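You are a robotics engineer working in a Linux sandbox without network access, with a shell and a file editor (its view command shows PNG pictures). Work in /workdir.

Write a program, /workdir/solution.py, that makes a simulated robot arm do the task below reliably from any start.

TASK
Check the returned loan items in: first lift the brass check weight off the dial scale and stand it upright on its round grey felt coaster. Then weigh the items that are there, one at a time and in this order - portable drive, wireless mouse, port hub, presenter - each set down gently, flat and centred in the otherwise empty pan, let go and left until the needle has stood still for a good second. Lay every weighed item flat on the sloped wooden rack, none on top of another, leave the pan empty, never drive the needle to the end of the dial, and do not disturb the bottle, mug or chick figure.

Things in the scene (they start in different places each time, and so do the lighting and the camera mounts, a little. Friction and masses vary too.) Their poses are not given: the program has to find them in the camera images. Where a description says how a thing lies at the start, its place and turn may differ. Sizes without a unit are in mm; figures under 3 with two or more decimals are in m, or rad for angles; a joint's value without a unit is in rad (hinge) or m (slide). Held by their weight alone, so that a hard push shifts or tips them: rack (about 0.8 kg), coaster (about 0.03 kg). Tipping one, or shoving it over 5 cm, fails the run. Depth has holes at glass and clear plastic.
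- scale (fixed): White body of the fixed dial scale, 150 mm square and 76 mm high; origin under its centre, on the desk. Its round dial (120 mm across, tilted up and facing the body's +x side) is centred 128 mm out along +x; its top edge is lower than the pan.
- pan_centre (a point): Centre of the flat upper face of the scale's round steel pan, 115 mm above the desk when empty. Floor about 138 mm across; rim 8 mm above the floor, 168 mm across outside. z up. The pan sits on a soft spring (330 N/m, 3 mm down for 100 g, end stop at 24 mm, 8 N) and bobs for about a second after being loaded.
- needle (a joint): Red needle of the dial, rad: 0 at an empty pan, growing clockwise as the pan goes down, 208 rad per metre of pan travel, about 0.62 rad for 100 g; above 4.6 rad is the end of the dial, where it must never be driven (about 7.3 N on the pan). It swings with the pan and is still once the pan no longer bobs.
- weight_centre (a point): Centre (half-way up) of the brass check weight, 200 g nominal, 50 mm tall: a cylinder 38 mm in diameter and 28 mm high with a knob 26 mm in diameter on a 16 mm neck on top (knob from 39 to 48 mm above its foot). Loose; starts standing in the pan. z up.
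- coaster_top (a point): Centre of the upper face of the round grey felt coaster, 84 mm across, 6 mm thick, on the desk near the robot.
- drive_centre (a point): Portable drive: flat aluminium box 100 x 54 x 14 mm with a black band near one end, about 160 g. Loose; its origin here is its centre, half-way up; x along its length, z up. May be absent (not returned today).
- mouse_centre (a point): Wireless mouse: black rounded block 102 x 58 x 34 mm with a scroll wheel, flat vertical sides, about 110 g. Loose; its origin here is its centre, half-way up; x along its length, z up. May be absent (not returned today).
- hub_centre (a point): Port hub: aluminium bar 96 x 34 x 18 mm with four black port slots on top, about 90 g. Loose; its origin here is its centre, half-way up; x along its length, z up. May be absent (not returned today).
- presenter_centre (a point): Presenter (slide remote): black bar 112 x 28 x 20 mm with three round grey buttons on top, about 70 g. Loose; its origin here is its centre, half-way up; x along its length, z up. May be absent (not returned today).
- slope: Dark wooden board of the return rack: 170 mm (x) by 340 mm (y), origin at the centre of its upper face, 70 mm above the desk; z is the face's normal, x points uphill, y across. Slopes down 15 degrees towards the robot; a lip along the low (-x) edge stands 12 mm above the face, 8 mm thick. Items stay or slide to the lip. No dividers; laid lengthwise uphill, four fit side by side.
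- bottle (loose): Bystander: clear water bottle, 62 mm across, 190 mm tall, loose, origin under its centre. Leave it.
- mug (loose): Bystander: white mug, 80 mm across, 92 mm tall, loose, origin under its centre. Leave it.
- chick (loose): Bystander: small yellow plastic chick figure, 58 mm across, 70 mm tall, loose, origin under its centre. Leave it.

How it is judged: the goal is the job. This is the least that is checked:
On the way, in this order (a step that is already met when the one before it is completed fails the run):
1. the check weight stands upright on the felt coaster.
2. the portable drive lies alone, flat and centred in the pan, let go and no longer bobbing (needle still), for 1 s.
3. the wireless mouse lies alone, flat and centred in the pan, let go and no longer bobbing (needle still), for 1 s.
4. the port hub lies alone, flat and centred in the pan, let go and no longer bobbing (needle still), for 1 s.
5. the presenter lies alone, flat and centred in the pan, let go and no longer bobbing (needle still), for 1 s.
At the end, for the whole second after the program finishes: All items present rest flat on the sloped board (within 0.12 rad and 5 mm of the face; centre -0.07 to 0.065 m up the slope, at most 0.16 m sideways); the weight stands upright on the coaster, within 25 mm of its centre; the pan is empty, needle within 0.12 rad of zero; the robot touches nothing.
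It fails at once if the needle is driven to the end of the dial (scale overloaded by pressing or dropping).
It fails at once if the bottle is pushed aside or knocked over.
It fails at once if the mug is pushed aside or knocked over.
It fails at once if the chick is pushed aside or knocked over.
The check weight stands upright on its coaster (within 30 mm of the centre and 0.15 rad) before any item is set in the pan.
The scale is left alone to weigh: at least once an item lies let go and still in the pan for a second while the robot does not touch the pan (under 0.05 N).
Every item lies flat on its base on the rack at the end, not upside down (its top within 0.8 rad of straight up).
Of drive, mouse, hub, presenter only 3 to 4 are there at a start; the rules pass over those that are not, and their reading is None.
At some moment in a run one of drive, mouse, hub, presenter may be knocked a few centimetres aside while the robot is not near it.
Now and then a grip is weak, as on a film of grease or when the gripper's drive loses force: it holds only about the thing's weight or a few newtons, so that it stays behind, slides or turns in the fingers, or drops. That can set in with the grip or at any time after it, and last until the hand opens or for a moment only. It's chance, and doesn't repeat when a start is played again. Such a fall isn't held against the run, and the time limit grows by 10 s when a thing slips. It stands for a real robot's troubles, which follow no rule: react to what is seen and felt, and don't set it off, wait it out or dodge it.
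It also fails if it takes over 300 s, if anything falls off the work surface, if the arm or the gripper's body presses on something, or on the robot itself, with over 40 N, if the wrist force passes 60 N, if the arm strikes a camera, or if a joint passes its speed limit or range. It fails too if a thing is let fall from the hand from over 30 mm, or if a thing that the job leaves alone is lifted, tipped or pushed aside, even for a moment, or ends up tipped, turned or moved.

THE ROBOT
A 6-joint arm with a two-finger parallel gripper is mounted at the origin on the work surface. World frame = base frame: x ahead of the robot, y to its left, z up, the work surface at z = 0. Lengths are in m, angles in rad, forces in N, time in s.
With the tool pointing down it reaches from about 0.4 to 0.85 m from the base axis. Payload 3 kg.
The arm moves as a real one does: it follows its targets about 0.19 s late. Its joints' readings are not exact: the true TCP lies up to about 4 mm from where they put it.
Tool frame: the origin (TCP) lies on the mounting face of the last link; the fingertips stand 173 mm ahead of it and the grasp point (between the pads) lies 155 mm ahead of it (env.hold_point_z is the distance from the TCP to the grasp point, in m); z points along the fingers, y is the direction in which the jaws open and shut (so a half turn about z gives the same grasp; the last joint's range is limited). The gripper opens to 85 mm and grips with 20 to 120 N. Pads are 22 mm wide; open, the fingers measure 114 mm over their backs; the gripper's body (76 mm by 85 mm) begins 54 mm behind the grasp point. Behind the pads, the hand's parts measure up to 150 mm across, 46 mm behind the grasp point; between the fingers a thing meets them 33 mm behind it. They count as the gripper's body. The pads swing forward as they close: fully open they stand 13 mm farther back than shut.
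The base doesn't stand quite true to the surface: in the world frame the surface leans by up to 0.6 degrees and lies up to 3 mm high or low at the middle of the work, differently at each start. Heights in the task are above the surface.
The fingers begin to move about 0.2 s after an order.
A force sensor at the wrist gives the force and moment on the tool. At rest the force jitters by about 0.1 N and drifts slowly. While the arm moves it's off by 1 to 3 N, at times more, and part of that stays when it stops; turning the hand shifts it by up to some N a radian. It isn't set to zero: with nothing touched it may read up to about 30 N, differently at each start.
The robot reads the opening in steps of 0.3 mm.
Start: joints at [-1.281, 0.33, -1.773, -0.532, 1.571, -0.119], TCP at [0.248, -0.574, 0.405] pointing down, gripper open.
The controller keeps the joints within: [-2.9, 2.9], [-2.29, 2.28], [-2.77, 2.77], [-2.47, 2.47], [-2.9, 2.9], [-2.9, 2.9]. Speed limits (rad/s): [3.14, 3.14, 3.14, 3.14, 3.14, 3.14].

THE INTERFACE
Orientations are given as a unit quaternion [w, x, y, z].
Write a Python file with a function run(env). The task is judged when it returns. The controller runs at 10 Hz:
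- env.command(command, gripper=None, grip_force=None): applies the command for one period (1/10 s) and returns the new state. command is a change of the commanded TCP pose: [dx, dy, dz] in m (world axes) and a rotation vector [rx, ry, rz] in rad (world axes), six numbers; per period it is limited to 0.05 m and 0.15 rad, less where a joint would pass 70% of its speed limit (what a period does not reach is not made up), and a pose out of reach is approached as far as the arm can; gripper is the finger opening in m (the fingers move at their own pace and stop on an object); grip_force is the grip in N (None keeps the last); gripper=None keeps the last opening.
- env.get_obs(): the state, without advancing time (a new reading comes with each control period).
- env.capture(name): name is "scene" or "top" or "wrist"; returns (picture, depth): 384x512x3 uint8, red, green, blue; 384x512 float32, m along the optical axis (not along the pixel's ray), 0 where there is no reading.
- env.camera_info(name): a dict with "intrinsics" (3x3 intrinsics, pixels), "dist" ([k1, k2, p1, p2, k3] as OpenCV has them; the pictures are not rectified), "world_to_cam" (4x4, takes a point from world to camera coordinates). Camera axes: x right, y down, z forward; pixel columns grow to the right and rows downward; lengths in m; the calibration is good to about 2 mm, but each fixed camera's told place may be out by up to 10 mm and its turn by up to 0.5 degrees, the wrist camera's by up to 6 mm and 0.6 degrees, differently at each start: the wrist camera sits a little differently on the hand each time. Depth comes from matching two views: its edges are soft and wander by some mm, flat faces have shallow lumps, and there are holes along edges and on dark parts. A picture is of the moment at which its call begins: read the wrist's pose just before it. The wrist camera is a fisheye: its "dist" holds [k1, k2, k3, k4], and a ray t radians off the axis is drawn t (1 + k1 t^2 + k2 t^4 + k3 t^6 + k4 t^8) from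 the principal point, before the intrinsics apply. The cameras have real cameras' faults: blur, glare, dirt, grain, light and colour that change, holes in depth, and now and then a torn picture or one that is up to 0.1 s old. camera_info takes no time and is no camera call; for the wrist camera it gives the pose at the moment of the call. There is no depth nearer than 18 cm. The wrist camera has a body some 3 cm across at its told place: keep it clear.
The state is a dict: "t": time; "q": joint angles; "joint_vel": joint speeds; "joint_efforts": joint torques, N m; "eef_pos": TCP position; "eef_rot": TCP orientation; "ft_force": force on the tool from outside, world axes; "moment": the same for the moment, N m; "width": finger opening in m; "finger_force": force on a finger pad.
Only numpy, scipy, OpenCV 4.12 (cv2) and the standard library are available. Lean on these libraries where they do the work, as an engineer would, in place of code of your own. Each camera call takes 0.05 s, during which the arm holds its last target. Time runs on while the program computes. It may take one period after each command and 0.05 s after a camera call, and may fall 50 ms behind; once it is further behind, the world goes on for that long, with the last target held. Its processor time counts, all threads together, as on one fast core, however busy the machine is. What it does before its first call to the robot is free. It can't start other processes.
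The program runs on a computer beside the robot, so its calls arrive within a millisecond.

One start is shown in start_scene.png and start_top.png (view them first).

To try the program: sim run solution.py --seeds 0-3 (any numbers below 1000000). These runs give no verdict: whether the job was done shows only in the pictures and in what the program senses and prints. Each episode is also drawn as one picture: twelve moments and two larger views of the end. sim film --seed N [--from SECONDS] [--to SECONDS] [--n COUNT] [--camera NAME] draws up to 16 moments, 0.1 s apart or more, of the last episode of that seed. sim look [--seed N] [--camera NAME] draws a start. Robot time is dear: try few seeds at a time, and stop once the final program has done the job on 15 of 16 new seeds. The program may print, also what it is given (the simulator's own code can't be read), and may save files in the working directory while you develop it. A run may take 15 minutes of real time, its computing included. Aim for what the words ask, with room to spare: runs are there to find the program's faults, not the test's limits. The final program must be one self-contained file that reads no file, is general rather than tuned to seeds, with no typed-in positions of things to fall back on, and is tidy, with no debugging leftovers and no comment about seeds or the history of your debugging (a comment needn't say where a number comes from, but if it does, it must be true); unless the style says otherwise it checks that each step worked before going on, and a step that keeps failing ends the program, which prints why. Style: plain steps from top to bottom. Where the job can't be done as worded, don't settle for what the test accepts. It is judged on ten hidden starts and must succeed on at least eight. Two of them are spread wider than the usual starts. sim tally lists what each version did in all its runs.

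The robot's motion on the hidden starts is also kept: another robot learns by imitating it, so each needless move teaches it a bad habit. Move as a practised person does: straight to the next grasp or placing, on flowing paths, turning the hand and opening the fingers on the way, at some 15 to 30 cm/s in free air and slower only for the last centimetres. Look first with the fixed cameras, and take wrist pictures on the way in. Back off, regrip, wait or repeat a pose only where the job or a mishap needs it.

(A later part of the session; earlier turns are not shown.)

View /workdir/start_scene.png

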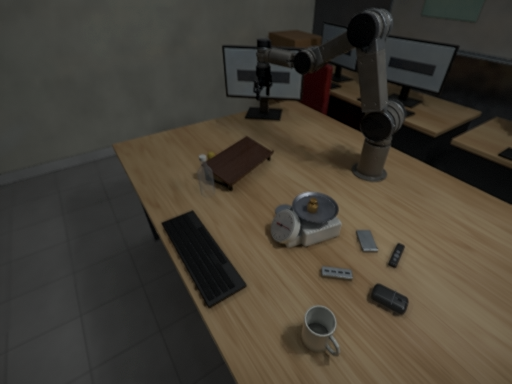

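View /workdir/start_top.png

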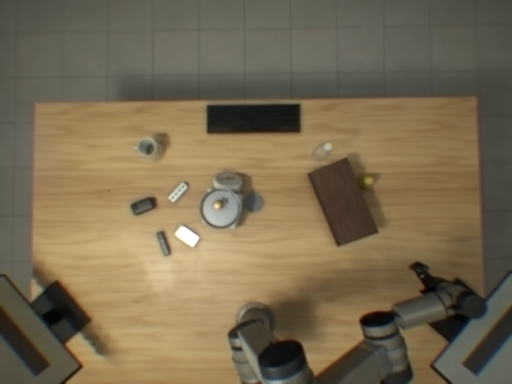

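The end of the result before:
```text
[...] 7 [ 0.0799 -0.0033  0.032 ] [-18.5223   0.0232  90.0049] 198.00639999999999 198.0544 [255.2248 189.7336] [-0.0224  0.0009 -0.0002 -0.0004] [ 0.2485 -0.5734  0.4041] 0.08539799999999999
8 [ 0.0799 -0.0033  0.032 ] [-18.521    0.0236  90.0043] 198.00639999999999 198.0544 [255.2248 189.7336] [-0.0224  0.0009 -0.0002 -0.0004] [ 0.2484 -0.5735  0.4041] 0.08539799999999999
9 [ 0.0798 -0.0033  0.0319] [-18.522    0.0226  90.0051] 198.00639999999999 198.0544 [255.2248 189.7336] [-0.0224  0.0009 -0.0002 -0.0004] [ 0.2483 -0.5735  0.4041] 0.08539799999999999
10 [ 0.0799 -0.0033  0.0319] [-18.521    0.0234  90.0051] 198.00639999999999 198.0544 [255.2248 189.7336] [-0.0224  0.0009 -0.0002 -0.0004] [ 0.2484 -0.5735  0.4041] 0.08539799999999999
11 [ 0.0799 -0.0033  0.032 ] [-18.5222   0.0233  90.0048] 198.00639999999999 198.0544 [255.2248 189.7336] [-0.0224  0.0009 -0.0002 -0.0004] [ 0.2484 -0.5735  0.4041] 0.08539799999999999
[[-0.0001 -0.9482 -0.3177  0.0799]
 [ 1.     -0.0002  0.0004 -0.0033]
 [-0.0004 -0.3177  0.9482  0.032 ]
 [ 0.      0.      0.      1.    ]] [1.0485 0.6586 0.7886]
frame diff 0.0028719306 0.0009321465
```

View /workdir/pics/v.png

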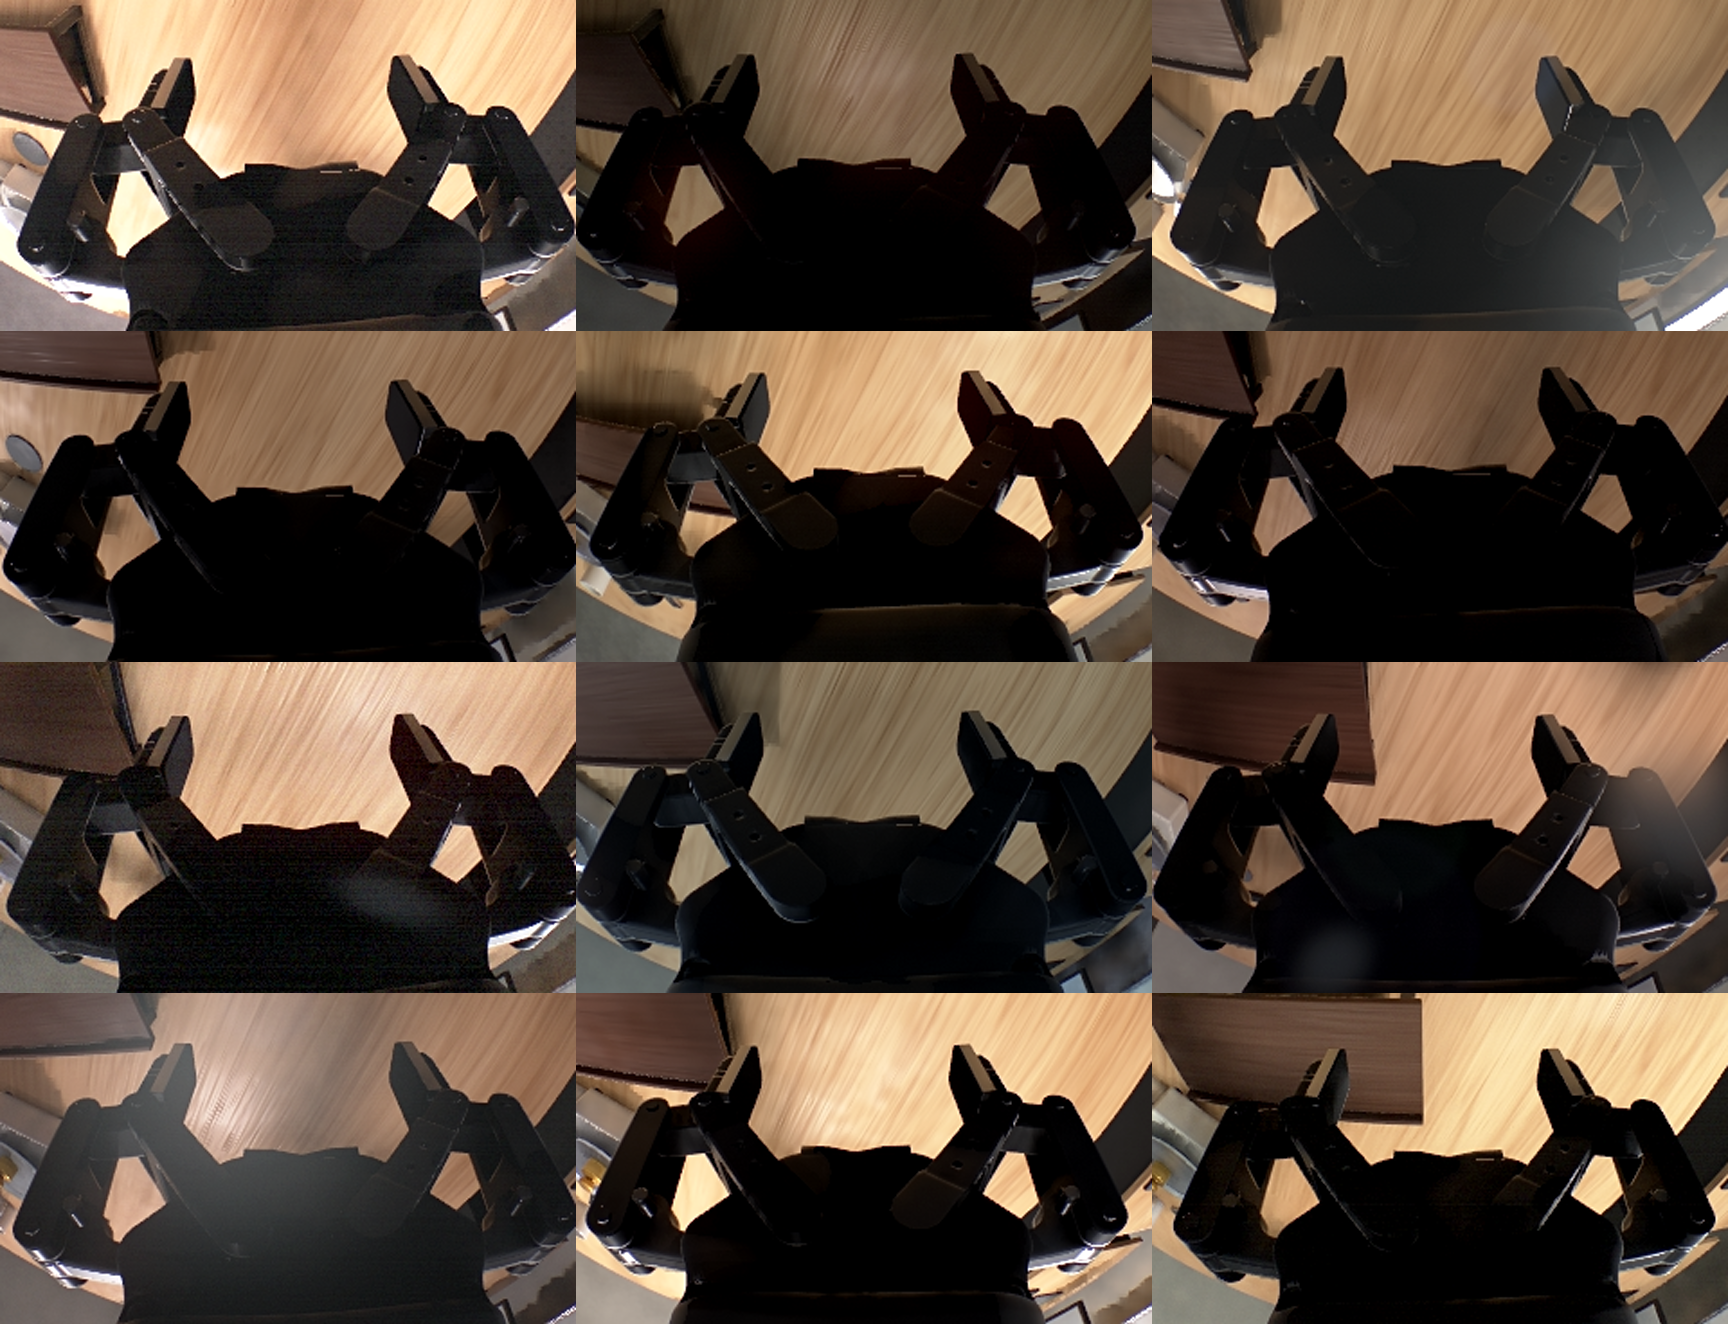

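```bash
cd /workdir; cat > probe1.py <<'E'
import numpy as np, pickle, cv2
from scipy.spatial.transform import Rotation as R
def run(env):
    log=[];pics=[]
    o=env.get_obs(); S={'p':o['eef_pos'].copy(),'yaw':-1.162}
    def step(p,yaw,g=None,f=None,tag=''):
        o=env.command(np.r_[p-S['p'],0,0,yaw-S['yaw']],g,f);S['p']=np.array(p,float);S['yaw']=yaw
        log.append(dict(o,cmd=S['p'].copy(),yaw=yaw,tag=tag));return o
    def go(p,yaw,v=.2,g=None,tag='',cap=0):
        p0,y0=S['p'].copy(),S['yaw'];p=np.array(p)
        n=int(max(np.linalg.norm(p-p0)/v,abs(yaw-y0)/.9)*15)+2
        for i in range(1,n+1):
            s=i/n;s=s*s*(3-2*s);step(p0+(p-p0)*s,y0+(yaw-y0)*s,g,tag=tag)
            if cap and i%cap==0: shot(tag+'mov')
    def hold(n,g=None,f=None,tag=''):
        for i in range(n): step(S['p'],S['yaw'],g,f,tag)
    def shot(tag,c='wrist'):
        o=env.get_obs();i=env.camera_info(c);pics.append((tag,c,o,i,env.capture(c)))
    im,dp=env.capture('top');info=env.camera_info('top')
    K=info['intrinsics'];T=np.linalg.inv(info['world_to_cam']);v,u=np.mgrid[:384,:512]
    P=np.stack([(u-K[0,2])/K[0,0]*dp,(v-K[1,2])/K[1,1]*dp,dp],-1)@T[:3,:3].T+T[:3,3]
    m=(dp>0)&(P[...,2]>.10)&(P[...,2]<.2)&(abs(P[...,1]-.05)<.2)&(P[...,0]>.35)&(P[...,0]<.8)
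    pan=np.median(P[m],0);print(pan)
    go([.45,-.35,.44],-.7,cap=6,tag='a');go([pan[0],pan[1],.44],0,cap=6,tag='a');hold(6);shot('pan');shot('pan');shot('pan','scene');shot('pan','top')
    go([pan[0],pan[1],.44],1.57);hold(5);shot('pan90')
    go([.5,.3,.36],1.0);hold(5);shot('items');go([.5,.3,.31],1.0,g=.05);hold(5);shot('items2')
    go([.5,.52,.31],1.0,g=.085);hold(5);shot('items3')
    go([.66,.54,.31],1.0);
    for g in (.085,.058,.03):
        hold(8,g,tag='grip');shot('w%g'%g)
        go([.66,.54,.185],1.0,tag='down');hold(4)
        f0=env.get_obs()['ft_force'][2]
        for i in range(40):
            o=step(S['p']-[0,0,.001],1.0,tag='touch%g'%g)
            if o['ft_force'][2]-f0>4:break
        hold(3,tag='touch%g'%g);shot('touch')
        go([.66,.54,.2],1.0)
    hold(10,0.0,20,tag='grip');shot('w0');hold(10,.085,tag='grip')
    pickle.dump((log,pics),open('data/p1.pkl','wb'))
E
sim run probe1.py --seeds 0
cat > v3.py <<'E'
import pickle,numpy as np,cv2
np.set_printoptions(precision=4,suppress=True,linewidth=200)
log,pics=pickle.load(open('data/p1.pkl','rb'))
f0=log[0]['ft_force']
for i,l in enumerate(log):
    if l['tag'].startswith(('touch','grip','down')) or i<75: print('%.2f'%l['t'],l['tag'],l['cmd'],(l['eef_pos']-l['cmd'])*1000,np.round(l['ft_force']-f0,2),'%.4f %.1f'%(l['width'],l['finger_force']))
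print([(i,p[0]) for i,p in enumerate(pics)])
E
python3 v3.py
```

```text
seed 0: ran (33.05 s)
  peaks (forces smoothed over 0.04 s; joint_speed as a share of its limit): {'wrist_N': 53.14, 'joint_speed': 0.26}
  printed:
    [0.50580878 0.08321597 0.11587703]
seed 0 drawn, picture: /workdir/pics/film_13_0.png
1 run
0.15 a [ 0.2495 -0.5723  0.4043] [-1.0185 -1.1287 -0.1816] [0. 0. 0.] 0.0854 0.0
0.25 a [ 0.2524 -0.5691  0.4048] [-3.9575 -4.3909 -0.7123] [-0.1  -0.28  0.1 ] 0.0854 0.0
0.35 a [ 0.2571 -0.5639  0.4057] [-8.1179 -8.9443 -0.3142] [-0.41  0.28  0.79] 0.0854 0.0
0.45 a [ 0.2634 -0.5569  0.4068] [-10.8931 -11.8758  -0.8534] [-0.14 -0.3   0.36] 0.0854 0.0
0.55 a [ 0.271  -0.5484  0.4082] [-13.0944 -14.3949  -1.5475] [-0.51 -0.13 -0.74] 0.0854 0.0
0.65 a [ 0.2799 -0.5385  0.4097] [-15.0714 -16.7489  -2.0648] [-0.69  0.55  0.19] 0.0854 0.0
0.80 a [ 0.2899 -0.5275  0.4115] [-13.8809 -15.7284  -1.8852] [-0.98  0.04 -0.16] 0.0854 0.0
0.90 a [ 0.3007 -0.5155  0.4134] [-17.2624 -19.5111  -2.4514] [-1.1  -0.56 -0.19] 0.0854 0.0
1.00 a [ 0.3122 -0.5028  0.4155] [-19.4691 -22.0884  -2.5693] [-0.71 -0.03 -0.63] 0.0854 0.0
1.10 a [ 0.3243 -0.4894  0.4176] [-20.852  -23.8413  -2.3465] [-0.83 -0.1  -0.33] 0.0854 0.0
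1.20 a [ 0.3367 -0.4757  0.4198] [-21.7575 -25.0155  -2.1316] [-0.23  0.61 -0.23] 0.0854 0.0
1.30 a [ 0.3492 -0.4617  0.4221] [-22.3794 -25.5827  -2.799 ] [-1.99 -0.19 -0.26] 0.0854 0.0
1.45 a [ 0.3618 -0.4478  0.4243] [-18.5361 -21.153   -2.3521] [-1.47 -0.75 -0.08] 0.0854 0.0
1.55 a [ 0.3742 -0.4341  0.4265] [-20.9776 -23.7849  -2.9888] [-1.63  0.3   0.03] 0.0854 0.0
1.65 a [ 0.3862 -0.4207  0.4287] [-21.6878 -24.5986  -3.1933] [-1.36  0.72  0.56] 0.0854 0.0
1.75 a [ 0.3977 -0.4079  0.4307] [-21.3601 -24.2527  -3.1644] [-1.56  0.63 -0.46] 0.0854 0.0
1.85 a [ 0.4086 -0.3959  0.4326] [-20.4533 -23.2334  -3.0243] [-1.15  0.03 -0.4 ] 0.0854 0.0
1.95 a [ 0.4185 -0.3849  0.4344] [-19.1712 -21.7368  -2.8583] [-0.81  0.1  -0.26] 0.0854 0.0
2.10 a [ 0.4274 -0.3751  0.436 ] [-14.3111 -15.6491  -2.8831] [-2.26 -0.07  0.45] 0.0854 0.0
2.20 a [ 0.4351 -0.3666  0.4373] [-14.679  -15.3959  -3.9822] [-3.07 -0.25  0.08] 0.0854 0.0
2.30 a [ 0.4413 -0.3596  0.4385] [-13.6416 -13.4759  -5.1073] [-2.41  0.77 -0.12] 0.0854 0.0
2.40 a [ 0.446  -0.3544  0.4393] [-11.1009 -11.1935  -3.6747] [-2.23  0.11 -0.36] 0.0854 0.0
2.50 a [ 0.449  -0.3511  0.4398] [-8.0174 -8.2462 -2.2127] [-2.56 -0.06 -0.06] 0.0854 0.0
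2.60 a [ 0.45 -0.35  0.44] [-4.6311 -4.7517 -1.066 ] [-2.49 -0.21 -0.04] 0.0854 0.0
2.75 a [ 0.4501 -0.3489  0.44  ] [-1.3535 -2.2416 -0.0731] [-2.59  0.1  -0.23] 0.0854 0.0
2.85 a [ 0.4506 -0.3457  0.44  ] [-0.8542 -4.2019  0.1429] [-2.51 -0.76  0.02] 0.0854 0.0
2.95 a [ 0.4512 -0.3405  0.44  ] [-0.7152 -7.5555  1.8209] [-2.38 -0.18  0.01] 0.0854 0.0
3.05 a [ 0.4521 -0.3334  0.44  ] [ -0.4997 -11.4374   4.0806] [-2.13 -0.96  0.87] 0.0854 0.0
3.15 a [ 0.4533 -0.3246  0.44  ] [ -1.1515 -14.3949   2.8265] [-2.4  -0.42 -0.5 ] 0.0854 0.0
3.25 a [ 0.4546 -0.3143  0.44  ] [ -1.8325 -17.1398   1.3831] [-2.53 -0.65  0.27] 0.0854 0.0
3.40 a [ 0.4561 -0.3025  0.44  ] [ -2.057  -16.5393   0.0957] [-3.27 -0.57 -0.11] 0.0854 0.0
3.50 a [ 0.4578 -0.2893  0.44  ] [ -2.5961 -20.9978   0.372 ] [-2.42 -0.19 -0.42] 0.0854 0.0
3.60 a [ 0.4597 -0.275   0.44  ] [ -2.9816 -24.206    0.4221] [-3.51 -0.53 -0.83] 0.0854 0.0
3.70 a [ 0.4616 -0.2596  0.44  ] [ -3.2458 -26.6318   0.5015] [-3.05 -0.84  0.21] 0.0854 0.0
3.80 a [ 0.4637 -0.2433  0.44  ] [ -3.4476 -28.623    0.5653] [-2.83 -0.86  0.38] 0.0854 0.0
3.90 a [ 0.4659 -0.2262  0.44  ] [ -3.6141 -30.2875   0.5962] [-3.07 -1.07 -0.84] 0.0854 0.0
4.05 a [ 0.4682 -0.2084  0.44  ] [ -3.1097 -26.1781   0.659 ] [-3.31 -0.75  0.01] 0.0854 0.0
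4.15 a [ 0.4706 -0.1901  0.44  ] [ -3.6708 -30.592    0.6106] [-3.53 -1.31 -0.24] 0.0854 0.0
4.25 a [ 0.473  -0.1714  0.44  ] [ -3.9222 -33.009    0.6306] [-3.5  -1.4   0.53] 0.0854 0.0
4.35 a [ 0.4754 -0.1525  0.44  ] [ -4.0204 -34.2797   0.7282] [-3.65 -1.52 -0.62] 0.0854 0.0
4.45 a [ 0.4779 -0.1334  0.44  ] [ -4.0622 -34.9566   0.8539] [-3.5  -0.34 -0.67] 0.0854 0.0
4.55 a [ 0.4804 -0.1143  0.44  ] [ -4.0663 -35.247    1.0061] [-3.34 -0.06 -0.64] 0.0854 0.0
4.70 a [ 0.4828 -0.0953  0.44  ] [ -3.3278 -28.8773   1.2116] [-4.57 -1.73  0.31] 0.0854 0.0
4.80 a [ 0.4852 -0.0766  0.44  ] [ -3.7438 -32.2876   1.2605] [-4.56 -1.65 -0.47] 0.0854 0.0
4.90 a [ 0.4876 -0.0584  0.44  ] [ -3.8539 -33.4836   1.3306] [-4.   -1.84  0.27] 0.0854 0.0
5.00 a [ 0.4899 -0.0406  0.44  ] [ -3.8169 -33.3691   1.3758] [-4.04 -1.83  0.08] 0.0854 0.0
5.10 a [ 0.4921 -0.0235  0.44  ] [ -3.7658 -32.5692   1.3876] [-5.52 -1.27 -0.89] 0.0854 0.0
5.20 a [ 0.4942 -0.0072  0.44  ] [ -4.163  -31.2556   1.3929] [-4.65 -2.32 -0.87] 0.0854 0.0
5.35 a [0.4961 0.0082 0.44  ] [ -4.8916 -23.848    1.3936] [-4.65 -1.54  0.85] 0.0854 0.0
5.45 a [0.498  0.0225 0.44  ] [ -5.3335 -25.3179   0.5727] [-5.43 -1.78  0.22] 0.0854 0.0
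5.55 a [0.4997 0.0357 0.44  ] [ -4.4546 -24.9686   0.766 ] [-5.06 -1.48  1.16] 0.0854 0.0
5.65 a [0.5012 0.0475 0.44  ] [ -3.6382 -23.3533   0.7341] [-5.67 -1.81  0.61] 0.0854 0.0
5.75 a [0.5025 0.0579 0.44  ] [ -2.9972 -21.0657   0.6616] [-5.   -2.32  0.32] 0.0854 0.0
5.85 a [0.5037 0.0666 0.44  ] [ -2.476  -18.3771   0.6051] [-5.07 -2.2  -0.16] 0.0854 0.0
6.00 a [0.5046 0.0737 0.44  ] [ -1.6011 -12.1392   0.5269] [-4.6  -1.63  0.41] 0.0854 0.0
6.10 a [0.5053 0.0789 0.44  ] [ -1.4086 -10.8273   0.5286] [-5.17 -1.65  0.34] 0.0854 0.0
6.20 a [0.5057 0.0821 0.44  ] [-1.0581 -8.2235  0.5241] [-5.34 -2.21  0.31] 0.0854 0.0
6.30 a [0.5058 0.0832 0.44  ] [-0.6252 -4.8088  0.5033] [-5.86 -2.41  0.13] 0.0854 0.0
6.40  [0.5058 0.0832 0.44  ] [-0.2757 -2.039   0.4985] [-5.54 -2.32 -0.12] 0.0854 0.0
6.50  [0.5058 0.0832 0.44  ] [-0.1183 -0.7617  0.4972] [-5.61 -2.14  0.1 ] 0.0854 0.0
6.60  [0.5058 0.0832 0.44  ] [-0.0538 -0.293   0.5051] [-5.5  -2.43  0.14] 0.0854 0.0
6.70  [0.5058 0.0832 0.44  ] [-0.0313 -0.1305  0.5109] [-5.43 -2.2   0.12] 0.0854 0.0
6.80  [0.5058 0.0832 0.44  ] [-0.0208 -0.0822  0.5258] [-5.53 -2.14  0.28] 0.0854 0.0
6.90  [0.5058 0.0832 0.44  ] [-0.0166 -0.0646  0.5271] [-5.77 -2.43  0.28] 0.0854 0.0
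7.20  [0.5058 0.0832 0.44  ] [-0.0194 -0.0491  0.5128] [-5.53 -2.05 -0.09] 0.0854 0.0
7.30  [0.5058 0.0832 0.44  ] [-0.0201 -0.0489  0.5153] [-5.51 -2.13  0.04] 0.0854 0.0
7.40  [0.5058 0.0832 0.44  ] [-0.018  -0.0468  0.5179] [-5.51 -2.37  0.38] 0.0854 0.0
7.50  [0.5058 0.0832 0.44  ] [-0.018  -0.0473  0.5162] [-5.41 -2.51  0.23] 0.0854 0.0
7.60  [0.5058 0.0832 0.44  ] [-0.0138 -0.0454  0.5239] [-5.54 -2.54 -0.12] 0.0854 0.0
7.70  [0.5058 0.0832 0.44  ] [-0.0206 -0.0438  0.519 ] [-5.78 -2.63 -0.18] 0.0854 0.0
7.80  [0.5058 0.0832 0.44  ] [-0.0206 -0.0404  0.5193] [-5.6  -2.67  0.13] 0.0854 0.0
7.90  [0.5058 0.0832 0.44  ] [-0.0204 -0.04    0.5129] [-5.99 -2.74  0.29] 0.0854 0.0
8.00  [0.5058 0.0832 0.44  ] [-0.0178 -0.0408  0.5146] [-6.45 -3.58  0.16] 0.0854 0.0
8.10  [0.5058 0.0832 0.44  ] [-0.0181 -0.0455  0.5184] [-5.95 -3.61  0.39] 0.0854 0.0
8.20  [0.5058 0.0832 0.44  ] [-0.0212 -0.0414  0.5116] [-6.64 -4.13  0.25] 0.0854 0.0
17.80 grip [0.66 0.54 0.31] [-7.2943  3.2482  0.4139] [-5.67 -7.    0.45] 0.0849 0.0
17.90 grip [0.66 0.54 0.31] [-3.998   2.7173  0.4402] [-5.76 -6.94 -0.03] 0.0849 0.0
18.00 grip [0.66 0.54 0.31] [-2.0895  1.7465  0.5376] [-5.96 -7.02  0.33] 0.0849 0.0
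18.10 grip [0.66 0.54 0.31] [-1.0589  0.9805  0.5866] [-5.91 -7.47  0.16] 0.0849 0.0
18.20 grip [0.66 0.54 0.31] [-0.5152  0.4902  0.6068] [-6.05 -7.42 -0.17] 0.0849 0.0
18.30 grip [0.66 0.54 0.31] [-0.2473  0.2198  0.5941] [-5.58 -7.52  0.13] 0.0849 0.0
18.40 grip [0.66 0.54 0.31] [-0.1137  0.0764  0.5934] [-5.8  -7.48  0.01] 0.0849 0.0
18.50 grip [0.66 0.54 0.31] [-0.0539  0.0089  0.5708] [-6.06 -7.72  0.22] 0.0849 0.0
18.65 down [0.66   0.54   0.3071] [-0.0205 -0.0215  3.3801] [-5.95 -7.25 -0.01] 0.0849 0.0
18.75 down [0.66   0.54   0.2991] [0.0273 0.0104 9.9772] [-5.96 -7.48  0.61] 0.0849 0.0
18.85 down [0.66   0.54   0.2872] [ 0.4584  0.2892 18.7301] [-6.12 -7.3   0.11] 0.0849 0.0
18.95 down [0.66   0.54   0.2724] [ 0.6774  0.4477 26.0047] [-5.75 -6.86  0.36] 0.0849 0.0
19.05 down [0.66  0.54  0.256] [ 0.5029  0.3153 29.1406] [-5.98 -7.71  0.43] 0.0849 0.0
19.15 down [0.66  0.54  0.239] [ 0.4068  0.2442 30.9929] [-6.22 -8.05  0.61] 0.0849 0.0
19.25 down [0.66   0.54   0.2226] [ 0.3337  0.2095 31.1037] [-6.95 -7.38  0.36] 0.0849 0.0
19.35 down [0.66   0.54   0.2078] [ 0.285   0.1624 29.3349] [-5.93 -7.79 -0.99] 0.0849 0.0
19.45 down [0.66   0.54   0.1959] [ 0.2216  0.1173 25.559 ] [-6.5  -6.74  0.27] 0.0849 0.0
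19.55 down [0.66   0.54   0.1879] [ 0.0436  0.0067 19.4984] [-5.97 -7.51 -0.63] 0.0849 0.0
19.65 down [0.66  0.54  0.185] [-0.3422 -0.2619 10.7099] [-5.95 -6.88 -0.02] 0.0849 0.0
20.15 touch0.085 [0.66  0.54  0.184] [-0.2676 -0.2006  0.9554] [-5.68 -7.48  0.41] 0.0849 0.0
20.25 touch0.085 [0.66  0.54  0.183] [-0.1582 -0.1334  1.7549] [-5.97 -7.24  0.19] 0.0849 0.0
20.35 touch0.085 [0.66  0.54  0.182] [-0.1117 -0.0923  2.0588] [-5.96 -7.39  0.15] 0.0849 0.0
20.45 touch0.085 [0.66  0.54  0.181] [-0.0723 -0.0733  2.2112] [-5.84 -7.31  0.18] 0.0849 0.0
20.55 touch0.085 [0.66 0.54 0.18] [-0.0475 -0.0629  2.2905] [-5.83 -7.49  0.02] 0.0849 0.0
20.65 touch0.085 [0.66  0.54  0.179] [-0.0388 -0.0488  2.3299] [-5.64 -7.31  0.13] 0.0849 0.0
20.75 touch0.085 [0.66  0.54  0.178] [-0.0292 -0.0454  2.3498] [-5.93 -7.33  0.26] 0.0849 0.0
20.85 touch0.085 [0.66  0.54  0.177] [-0.0254 -0.0398  2.3741] [-5.98 -7.54  0.6 ] 0.0849 0.0
20.95 touch0.085 [0.66  0.54  0.176] [-0.0219 -0.0366  2.3793] [-6.03 -7.22  0.26] 0.0849 0.0
21.05 touch0.085 [0.66  0.54  0.175] [-0.0172 -0.0382  2.3923] [-6.06 -7.35  0.29] 0.0849 0.0
21.15 touch0.085 [0.66  0.54  0.174] [-0.0127 -0.0367  2.4049] [-5.72 -7.14  0.25] 0.0849 0.0
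21.25 touch0.085 [0.66  0.54  0.173] [-0.015  -0.0369  2.4045] [-5.69 -7.3   0.29] 0.0849 0.0
21.35 touch0.085 [0.66  0.54  0.172] [-0.014  -0.0347  2.4083] [-5.97 -7.37  0.37] 0.0849 0.0
21.45 touch0.085 [0.66  0.54  0.171] [-0.0179 -0.0338  2.4035] [-5.75 -7.2   0.21] 0.0849 0.0
21.55 touch0.085 [0.66 0.54 0.17] [-0.0163 -0.0321  2.408 ] [-6.31 -6.87  0.13] 0.0849 0.0
21.65 touch0.085 [0.66  0.54  0.169] [-0.0188 -0.0335  2.396 ] [-5.79 -6.82  0.1 ] 0.0849 0.0
21.75 touch0.085 [0.66  0.54  0.168] [-0.0126 -0.0389  2.4019] [-5.84 -6.56  0.03] 0.0849 0.0
21.85 touch0.085 [0.66  0.54  0.167] [-0.015  -0.0344  2.4027] [-5.48 -7.26  0.58] 0.0849 0.0
21.95 touch0.085 [0.66  0.54  0.166] [-0.0148 -0.0329  2.4115] [-5.98 -7.23  0.28] 0.0849 0.0
22.05 touch0.085 [0.66  0.54  0.165] [-0.013  -0.0379  2.4031] [-6.08 -7.24  0.47] 0.0849 0.0
22.15 touch0.085 [0.66  0.54  0.164] [-0.0169 -0.03    2.4082] [-6.08 -7.11 -0.02] 0.0849 0.0
22.25 touch0.085 [0.66  0.54  0.163] [0.0917 0.0553 3.1207] [-17.95 -16.62  14.2 ] 0.0851 7.1
22.35 touch0.085 [0.66  0.54  0.163] [0.1839 0.147  2.9996] [-29.33 -25.24  26.36] 0.0851 13.2
22.45 touch0.085 [0.66  0.54  0.163] [0.235  0.1865 2.9456] [-34.92 -29.98  32.02] 0.0851 15.9
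22.55 touch0.085 [0.66  0.54  0.163] [0.2479 0.2081 2.9309] [-37.15 -31.76  33.63] 0.0851 16.9
23.10 grip [0.66 0.54 0.2 ] [ 0.7675  0.4901 -7.2379] [-6.32 -6.68  0.72] 0.0849 0.0
23.20 grip [0.66 0.54 0.2 ] [ 0.5018  0.2999 -2.1593] [-6.59 -6.99  0.51] 0.0849 0.0
23.30 grip [0.66 0.54 0.2 ] [ 0.2605  0.1418 -0.4947] [-5.87 -7.11  0.29] 0.0728 0.0
23.40 grip [0.66 0.54 0.2 ] [0.1348 0.0466 0.0854] [-5.86 -7.23  0.05] 0.0591 0.0
23.50 grip [0.66 0.54 0.2 ] [0.0691 0.0075 0.3413] [-5.75 -7.09  0.02] 0.0580 0.0
23.60 grip [0.66 0.54 0.2 ] [ 0.0424 -0.019   0.4689] [-5.75 -7.11  0.11] 0.0580 0.0
23.70 grip [0.66 0.54 0.2 ] [ 0.0205 -0.0294  0.5242] [-5.89 -7.42  0.35] 0.0580 0.0
23.80 grip [0.66 0.54 0.2 ] [ 0.0086 -0.0298  0.555 ] [-5.87 -7.35  0.15] 0.0580 0.0
23.95 down [0.66   0.54   0.1961] [ 0.0029 -0.0381  4.4414] [-5.72 -7.36 -0.01] 0.0580 0.0
24.05 down [0.66   0.54   0.1889] [ 0.0022 -0.038  11.6652] [-5.78 -7.32 -0.12] 0.0580 0.0
24.15 down [0.66  0.54  0.185] [-0.122  -0.1237 13.1779] [-6.01 -7.09  0.84] 0.0580 0.0
24.65 touch0.058 [0.66  0.54  0.184] [-0.326  -0.268   0.9945] [-6.27 -7.12  0.53] 0.0580 0.0
24.75 touch0.058 [0.66  0.54  0.183] [-0.2013 -0.1715  1.7396] [-6.4  -7.24  0.23] 0.0580 0.0
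24.85 touch0.058 [0.66  0.54  0.182] [-0.1264 -0.1296  2.0433] [-6.04 -7.33  0.12] 0.0580 0.0
24.95 touch0.058 [0.66  0.54  0.181] [-0.0788 -0.1028  2.1881] [-5.84 -7.38  0.04] 0.0580 0.0
25.05 touch0.058 [0.66 0.54 0.18] [-0.0564 -0.0768  2.2672] [-5.73 -7.44  0.1 ] 0.0580 0.0
25.15 touch0.058 [0.66  0.54  0.179] [-0.0447 -0.0535  2.3253] [-5.93 -7.43  0.03] 0.0580 0.0
25.25 touch0.058 [0.66  0.54  0.178] [-0.0237 -0.0588  2.3509] [-5.71 -7.79  0.2 ] 0.0580 0.0
25.35 touch0.058 [0.66  0.54  0.177] [-0.0174 -0.0577  2.3612] [-6.37 -7.35  0.19] 0.0580 0.0
25.45 touch0.058 [0.66  0.54  0.176] [-0.0137 -0.0489  2.383 ] [-5.84 -7.27  0.26] 0.0580 0.0
25.55 touch0.058 [0.66  0.54  0.175] [-0.0105 -0.0452  2.3954] [-5.98 -7.67  0.27] 0.0580 0.0
25.65 touch0.058 [0.66  0.54  0.174] [-0.0058 -0.0495  2.4011] [-5.83 -7.36  0.3 ] 0.0580 0.0
25.75 touch0.058 [0.66  0.54  0.173] [-0.0021 -0.0496  2.4139] [-6.09 -7.35  0.74] 0.0580 0.0
25.85 touch0.058 [0.66  0.54  0.172] [-0.0012 -0.0295  2.4606] [-8.28 -9.1   6.81] 0.0580 3.6
25.95 touch0.058 [0.66  0.54  0.172] [0.1108 0.0504 2.3497] [-21.55 -20.09  18.35] 0.0580 9.0
26.05 touch0.058 [0.66  0.54  0.172] [0.1529 0.0794 2.2848] [-27.56 -25.33  24.29] 0.0580 11.9
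26.15 touch0.058 [0.66  0.54  0.172] [0.1662 0.0943 2.2768] [-29.84 -27.49  26.24] 0.0580 13.0
26.70 grip [0.66 0.54 0.2 ] [ 0.8679  0.5672 -5.3368] [-6.02 -6.88  0.3 ] 0.0580 0.0
26.80 grip [0.66 0.54 0.2 ] [ 0.5456  0.347  -1.5478] [-6.13 -7.56  0.31] 0.0580 0.0
26.90 grip [0.66 0.54 0.2 ] [ 0.2973  0.1825 -0.2356] [-6.2  -7.53 -0.04] 0.0449 0.0
27.00 grip [0.66 0.54 0.2 ] [0.1542 0.093  0.2366] [-6.23 -7.09  0.14] 0.0307 0.0
27.10 grip [0.66 0.54 0.2 ] [0.0845 0.0378 0.4382] [-5.7  -7.2  -0.08] 0.0299 0.0
27.20 grip [0.66 0.54 0.2 ] [0.0521 0.0001 0.5235] [-5.96 -7.4   0.02] 0.0299 0.0
27.30 grip [0.66 0.54 0.2 ] [ 0.022  -0.0097  0.5586] [-5.65 -7.25 -0.17] 0.0299 0.0
27.40 grip [0.66 0.54 0.2 ] [ 0.0063 -0.0181  0.5663] [-5.65 -7.32 -0.05] 0.0299 0.0
27.55 down [0.66   0.54   0.1961] [-0.0016 -0.023   4.458 ] [-5.89 -7.23 -0.02] 0.0299 0.0
27.65 down [0.66   0.54   0.1889] [-0.0002 -0.0302 11.675 ] [-5.68 -7.28 -0.08] 0.0299 0.0
27.75 down [0.66  0.54  0.185] [-0.1323 -0.1052 13.1797] [-6.13 -7.46  0.77] 0.0299 0.0
28.25 touch0.03 [0.66  0.54  0.184] [-0.3405 -0.2538  0.9946] [-5.94 -7.43 -0.05] 0.0299 0.0
28.35 touch0.03 [0.66  0.54  0.183] [-0.2093 -0.1592  1.7501] [-5.96 -7.41  0.14] 0.0299 0.0
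28.45 touch0.03 [0.66  0.54  0.182] [-0.1383 -0.1183  2.0363] [-6.1  -7.2   0.15] 0.0299 0.0
28.55 touch0.03 [0.66  0.54  0.181] [-0.0913 -0.093   2.1745] [-5.78 -7.39 -0.06] 0.0299 0.0
28.65 touch0.03 [0.66 0.54 0.18] [-0.0655 -0.067   2.2661] [-5.41 -7.45  0.28] 0.0299 0.0
28.75 touch0.03 [0.66  0.54  0.179] [-0.0476 -0.056   2.3102] [-6.18 -7.26  0.21] 0.0299 0.0
28.85 touch0.03 [0.66  0.54  0.178] [-0.0337 -0.0448  2.3559] [-5.84 -7.23  0.06] 0.0299 0.0
28.95 touch0.03 [0.66  0.54  0.177] [-0.0281 -0.0385  2.3703] [-5.81 -7.2   0.3 ] 0.0299 0.0
29.05 touch0.03 [0.66  0.54  0.176] [ 0.003  -0.0183  2.525 ] [-10.47 -10.64   6.82] 0.0299 3.2
29.15 touch0.03 [0.66  0.54  0.176] [0.0968 0.0649 2.3987] [-22.74 -21.12  19.1 ] 0.0299 9.5
29.25 touch0.03 [0.66  0.54  0.176] [0.1478 0.0818 2.3528] [-29.28 -25.69  24.91] 0.0299 12.4
29.35 touch0.03 [0.66  0.54  0.176] [0.1576 0.0977 2.3338] [-31.09 -27.61  27.33] 0.0299 13.4
29.80 grip [0.66 0.54 0.2 ] [ 1.0064  0.6629 -7.6739] [-6.06 -6.84  0.37] 0.0299 0.0
29.90 grip [0.66 0.54 0.2 ] [ 0.8291  0.5483 -2.1266] [-5.83 -6.95 -0.18] 0.0299 0.0
30.00 grip [0.66 0.54 0.2 ] [ 0.4641  0.301  -0.5386] [-5.86 -7.26 -0.25] 0.0168 0.0
30.10 grip [0.66 0.54 0.2 ] [0.2663 0.153  0.1113] [-5.84 -7.55  0.35] 0.0018 0.0
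30.20 grip [0.66 0.54 0.2 ] [0.1486 0.0809 0.4043] [-5.81 -7.3  -0.01] 0.0000 0.0
30.30 grip [0.66 0.54 0.2 ] [0.087  0.0319 0.5264] [-5.73 -7.29  0.05] 0.0000 0.0
30.40 grip [0.66 0.54 0.2 ] [0.0428 0.0083 0.5652] [-5.67 -7.22  0.17] 0.0000 0.0
30.50 grip [0.66 0.54 0.2 ] [ 0.0235 -0.011   0.5825] [-5.58 -7.25  0.08] 0.0000 0.0
30.60 grip [0.66 0.54 0.2 ] [ 0.004  -0.0154  0.5802] [-5.57 -7.49  0.32] 0.0000 0.0
30.70 grip [0.66 0.54 0.2 ] [-0.0008 -0.0239  0.5791] [-5.73 -7.17  0.1 ] 0.0000 0.0
30.85 grip [0.66 0.54 0.2 ] [-0.0096 -0.0302  0.5751] [-5.45 -7.17  0.14] 0.0000 0.0
30.95 grip [0.66 0.54 0.2 ] [-0.0095 -0.0306  0.5795] [-5.8  -7.29  0.38] 0.0000 0.0
31.05 grip [0.66 0.54 0.2 ] [-0.0168 -0.0237  0.5758] [-5.84 -7.05  0.13] 0.0134 0.0
31.15 grip [0.66 0.54 0.2 ] [-0.014  -0.0365  0.5594] [-5.7  -7.37  0.39] 0.0284 0.0
31.25 grip [0.66 0.54 0.2 ] [-0.0164 -0.0295  0.5745] [-5.51 -7.29  0.01] 0.0433 0.0
31.35 grip [0.66 0.54 0.2 ] [-0.0105 -0.0375  0.5709] [-5.68 -7.17  0.1 ] 0.0580 0.0
31.45 grip [0.66 0.54 0.2 ] [-0.0148 -0.0306  0.5762] [-5.49 -7.31  0.31] 0.0722 0.0
31.55 grip [0.66 0.54 0.2 ] [-0.0132 -0.0331  0.5726] [-5.59 -7.37  0.5 ] 0.0844 0.0
31.65 grip [0.66 0.54 0.2 ] [-0.015  -0.0321  0.5654] [-5.62 -7.48  0.14] 0.0849 0.0
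31.75 grip [0.66 0.54 0.2 ] [-0.0127 -0.0357  0.5671] [-5.81 -7.06  0.11] 0.0849 0.0
[(0, 'amov'), (1, 'amov'), (2, 'amov'), (3, 'amov'), (4, 'amov'), (5, 'amov'), (6, 'amov'), (7, 'amov'), (8, 'amov'), (9, 'pan'), (10, 'pan'), (11, 'pan'), (12, 'pan'), (13, 'pan90'), (14, 'items'), (15, 'items2'), (16, 'items3'), (17, 'w0.085'), (18, 'touch'), (19, 'w0.058'), (20, 'touch'), (21, 'w0.03'), (22, 'touch'), (23, 'w0')]
```

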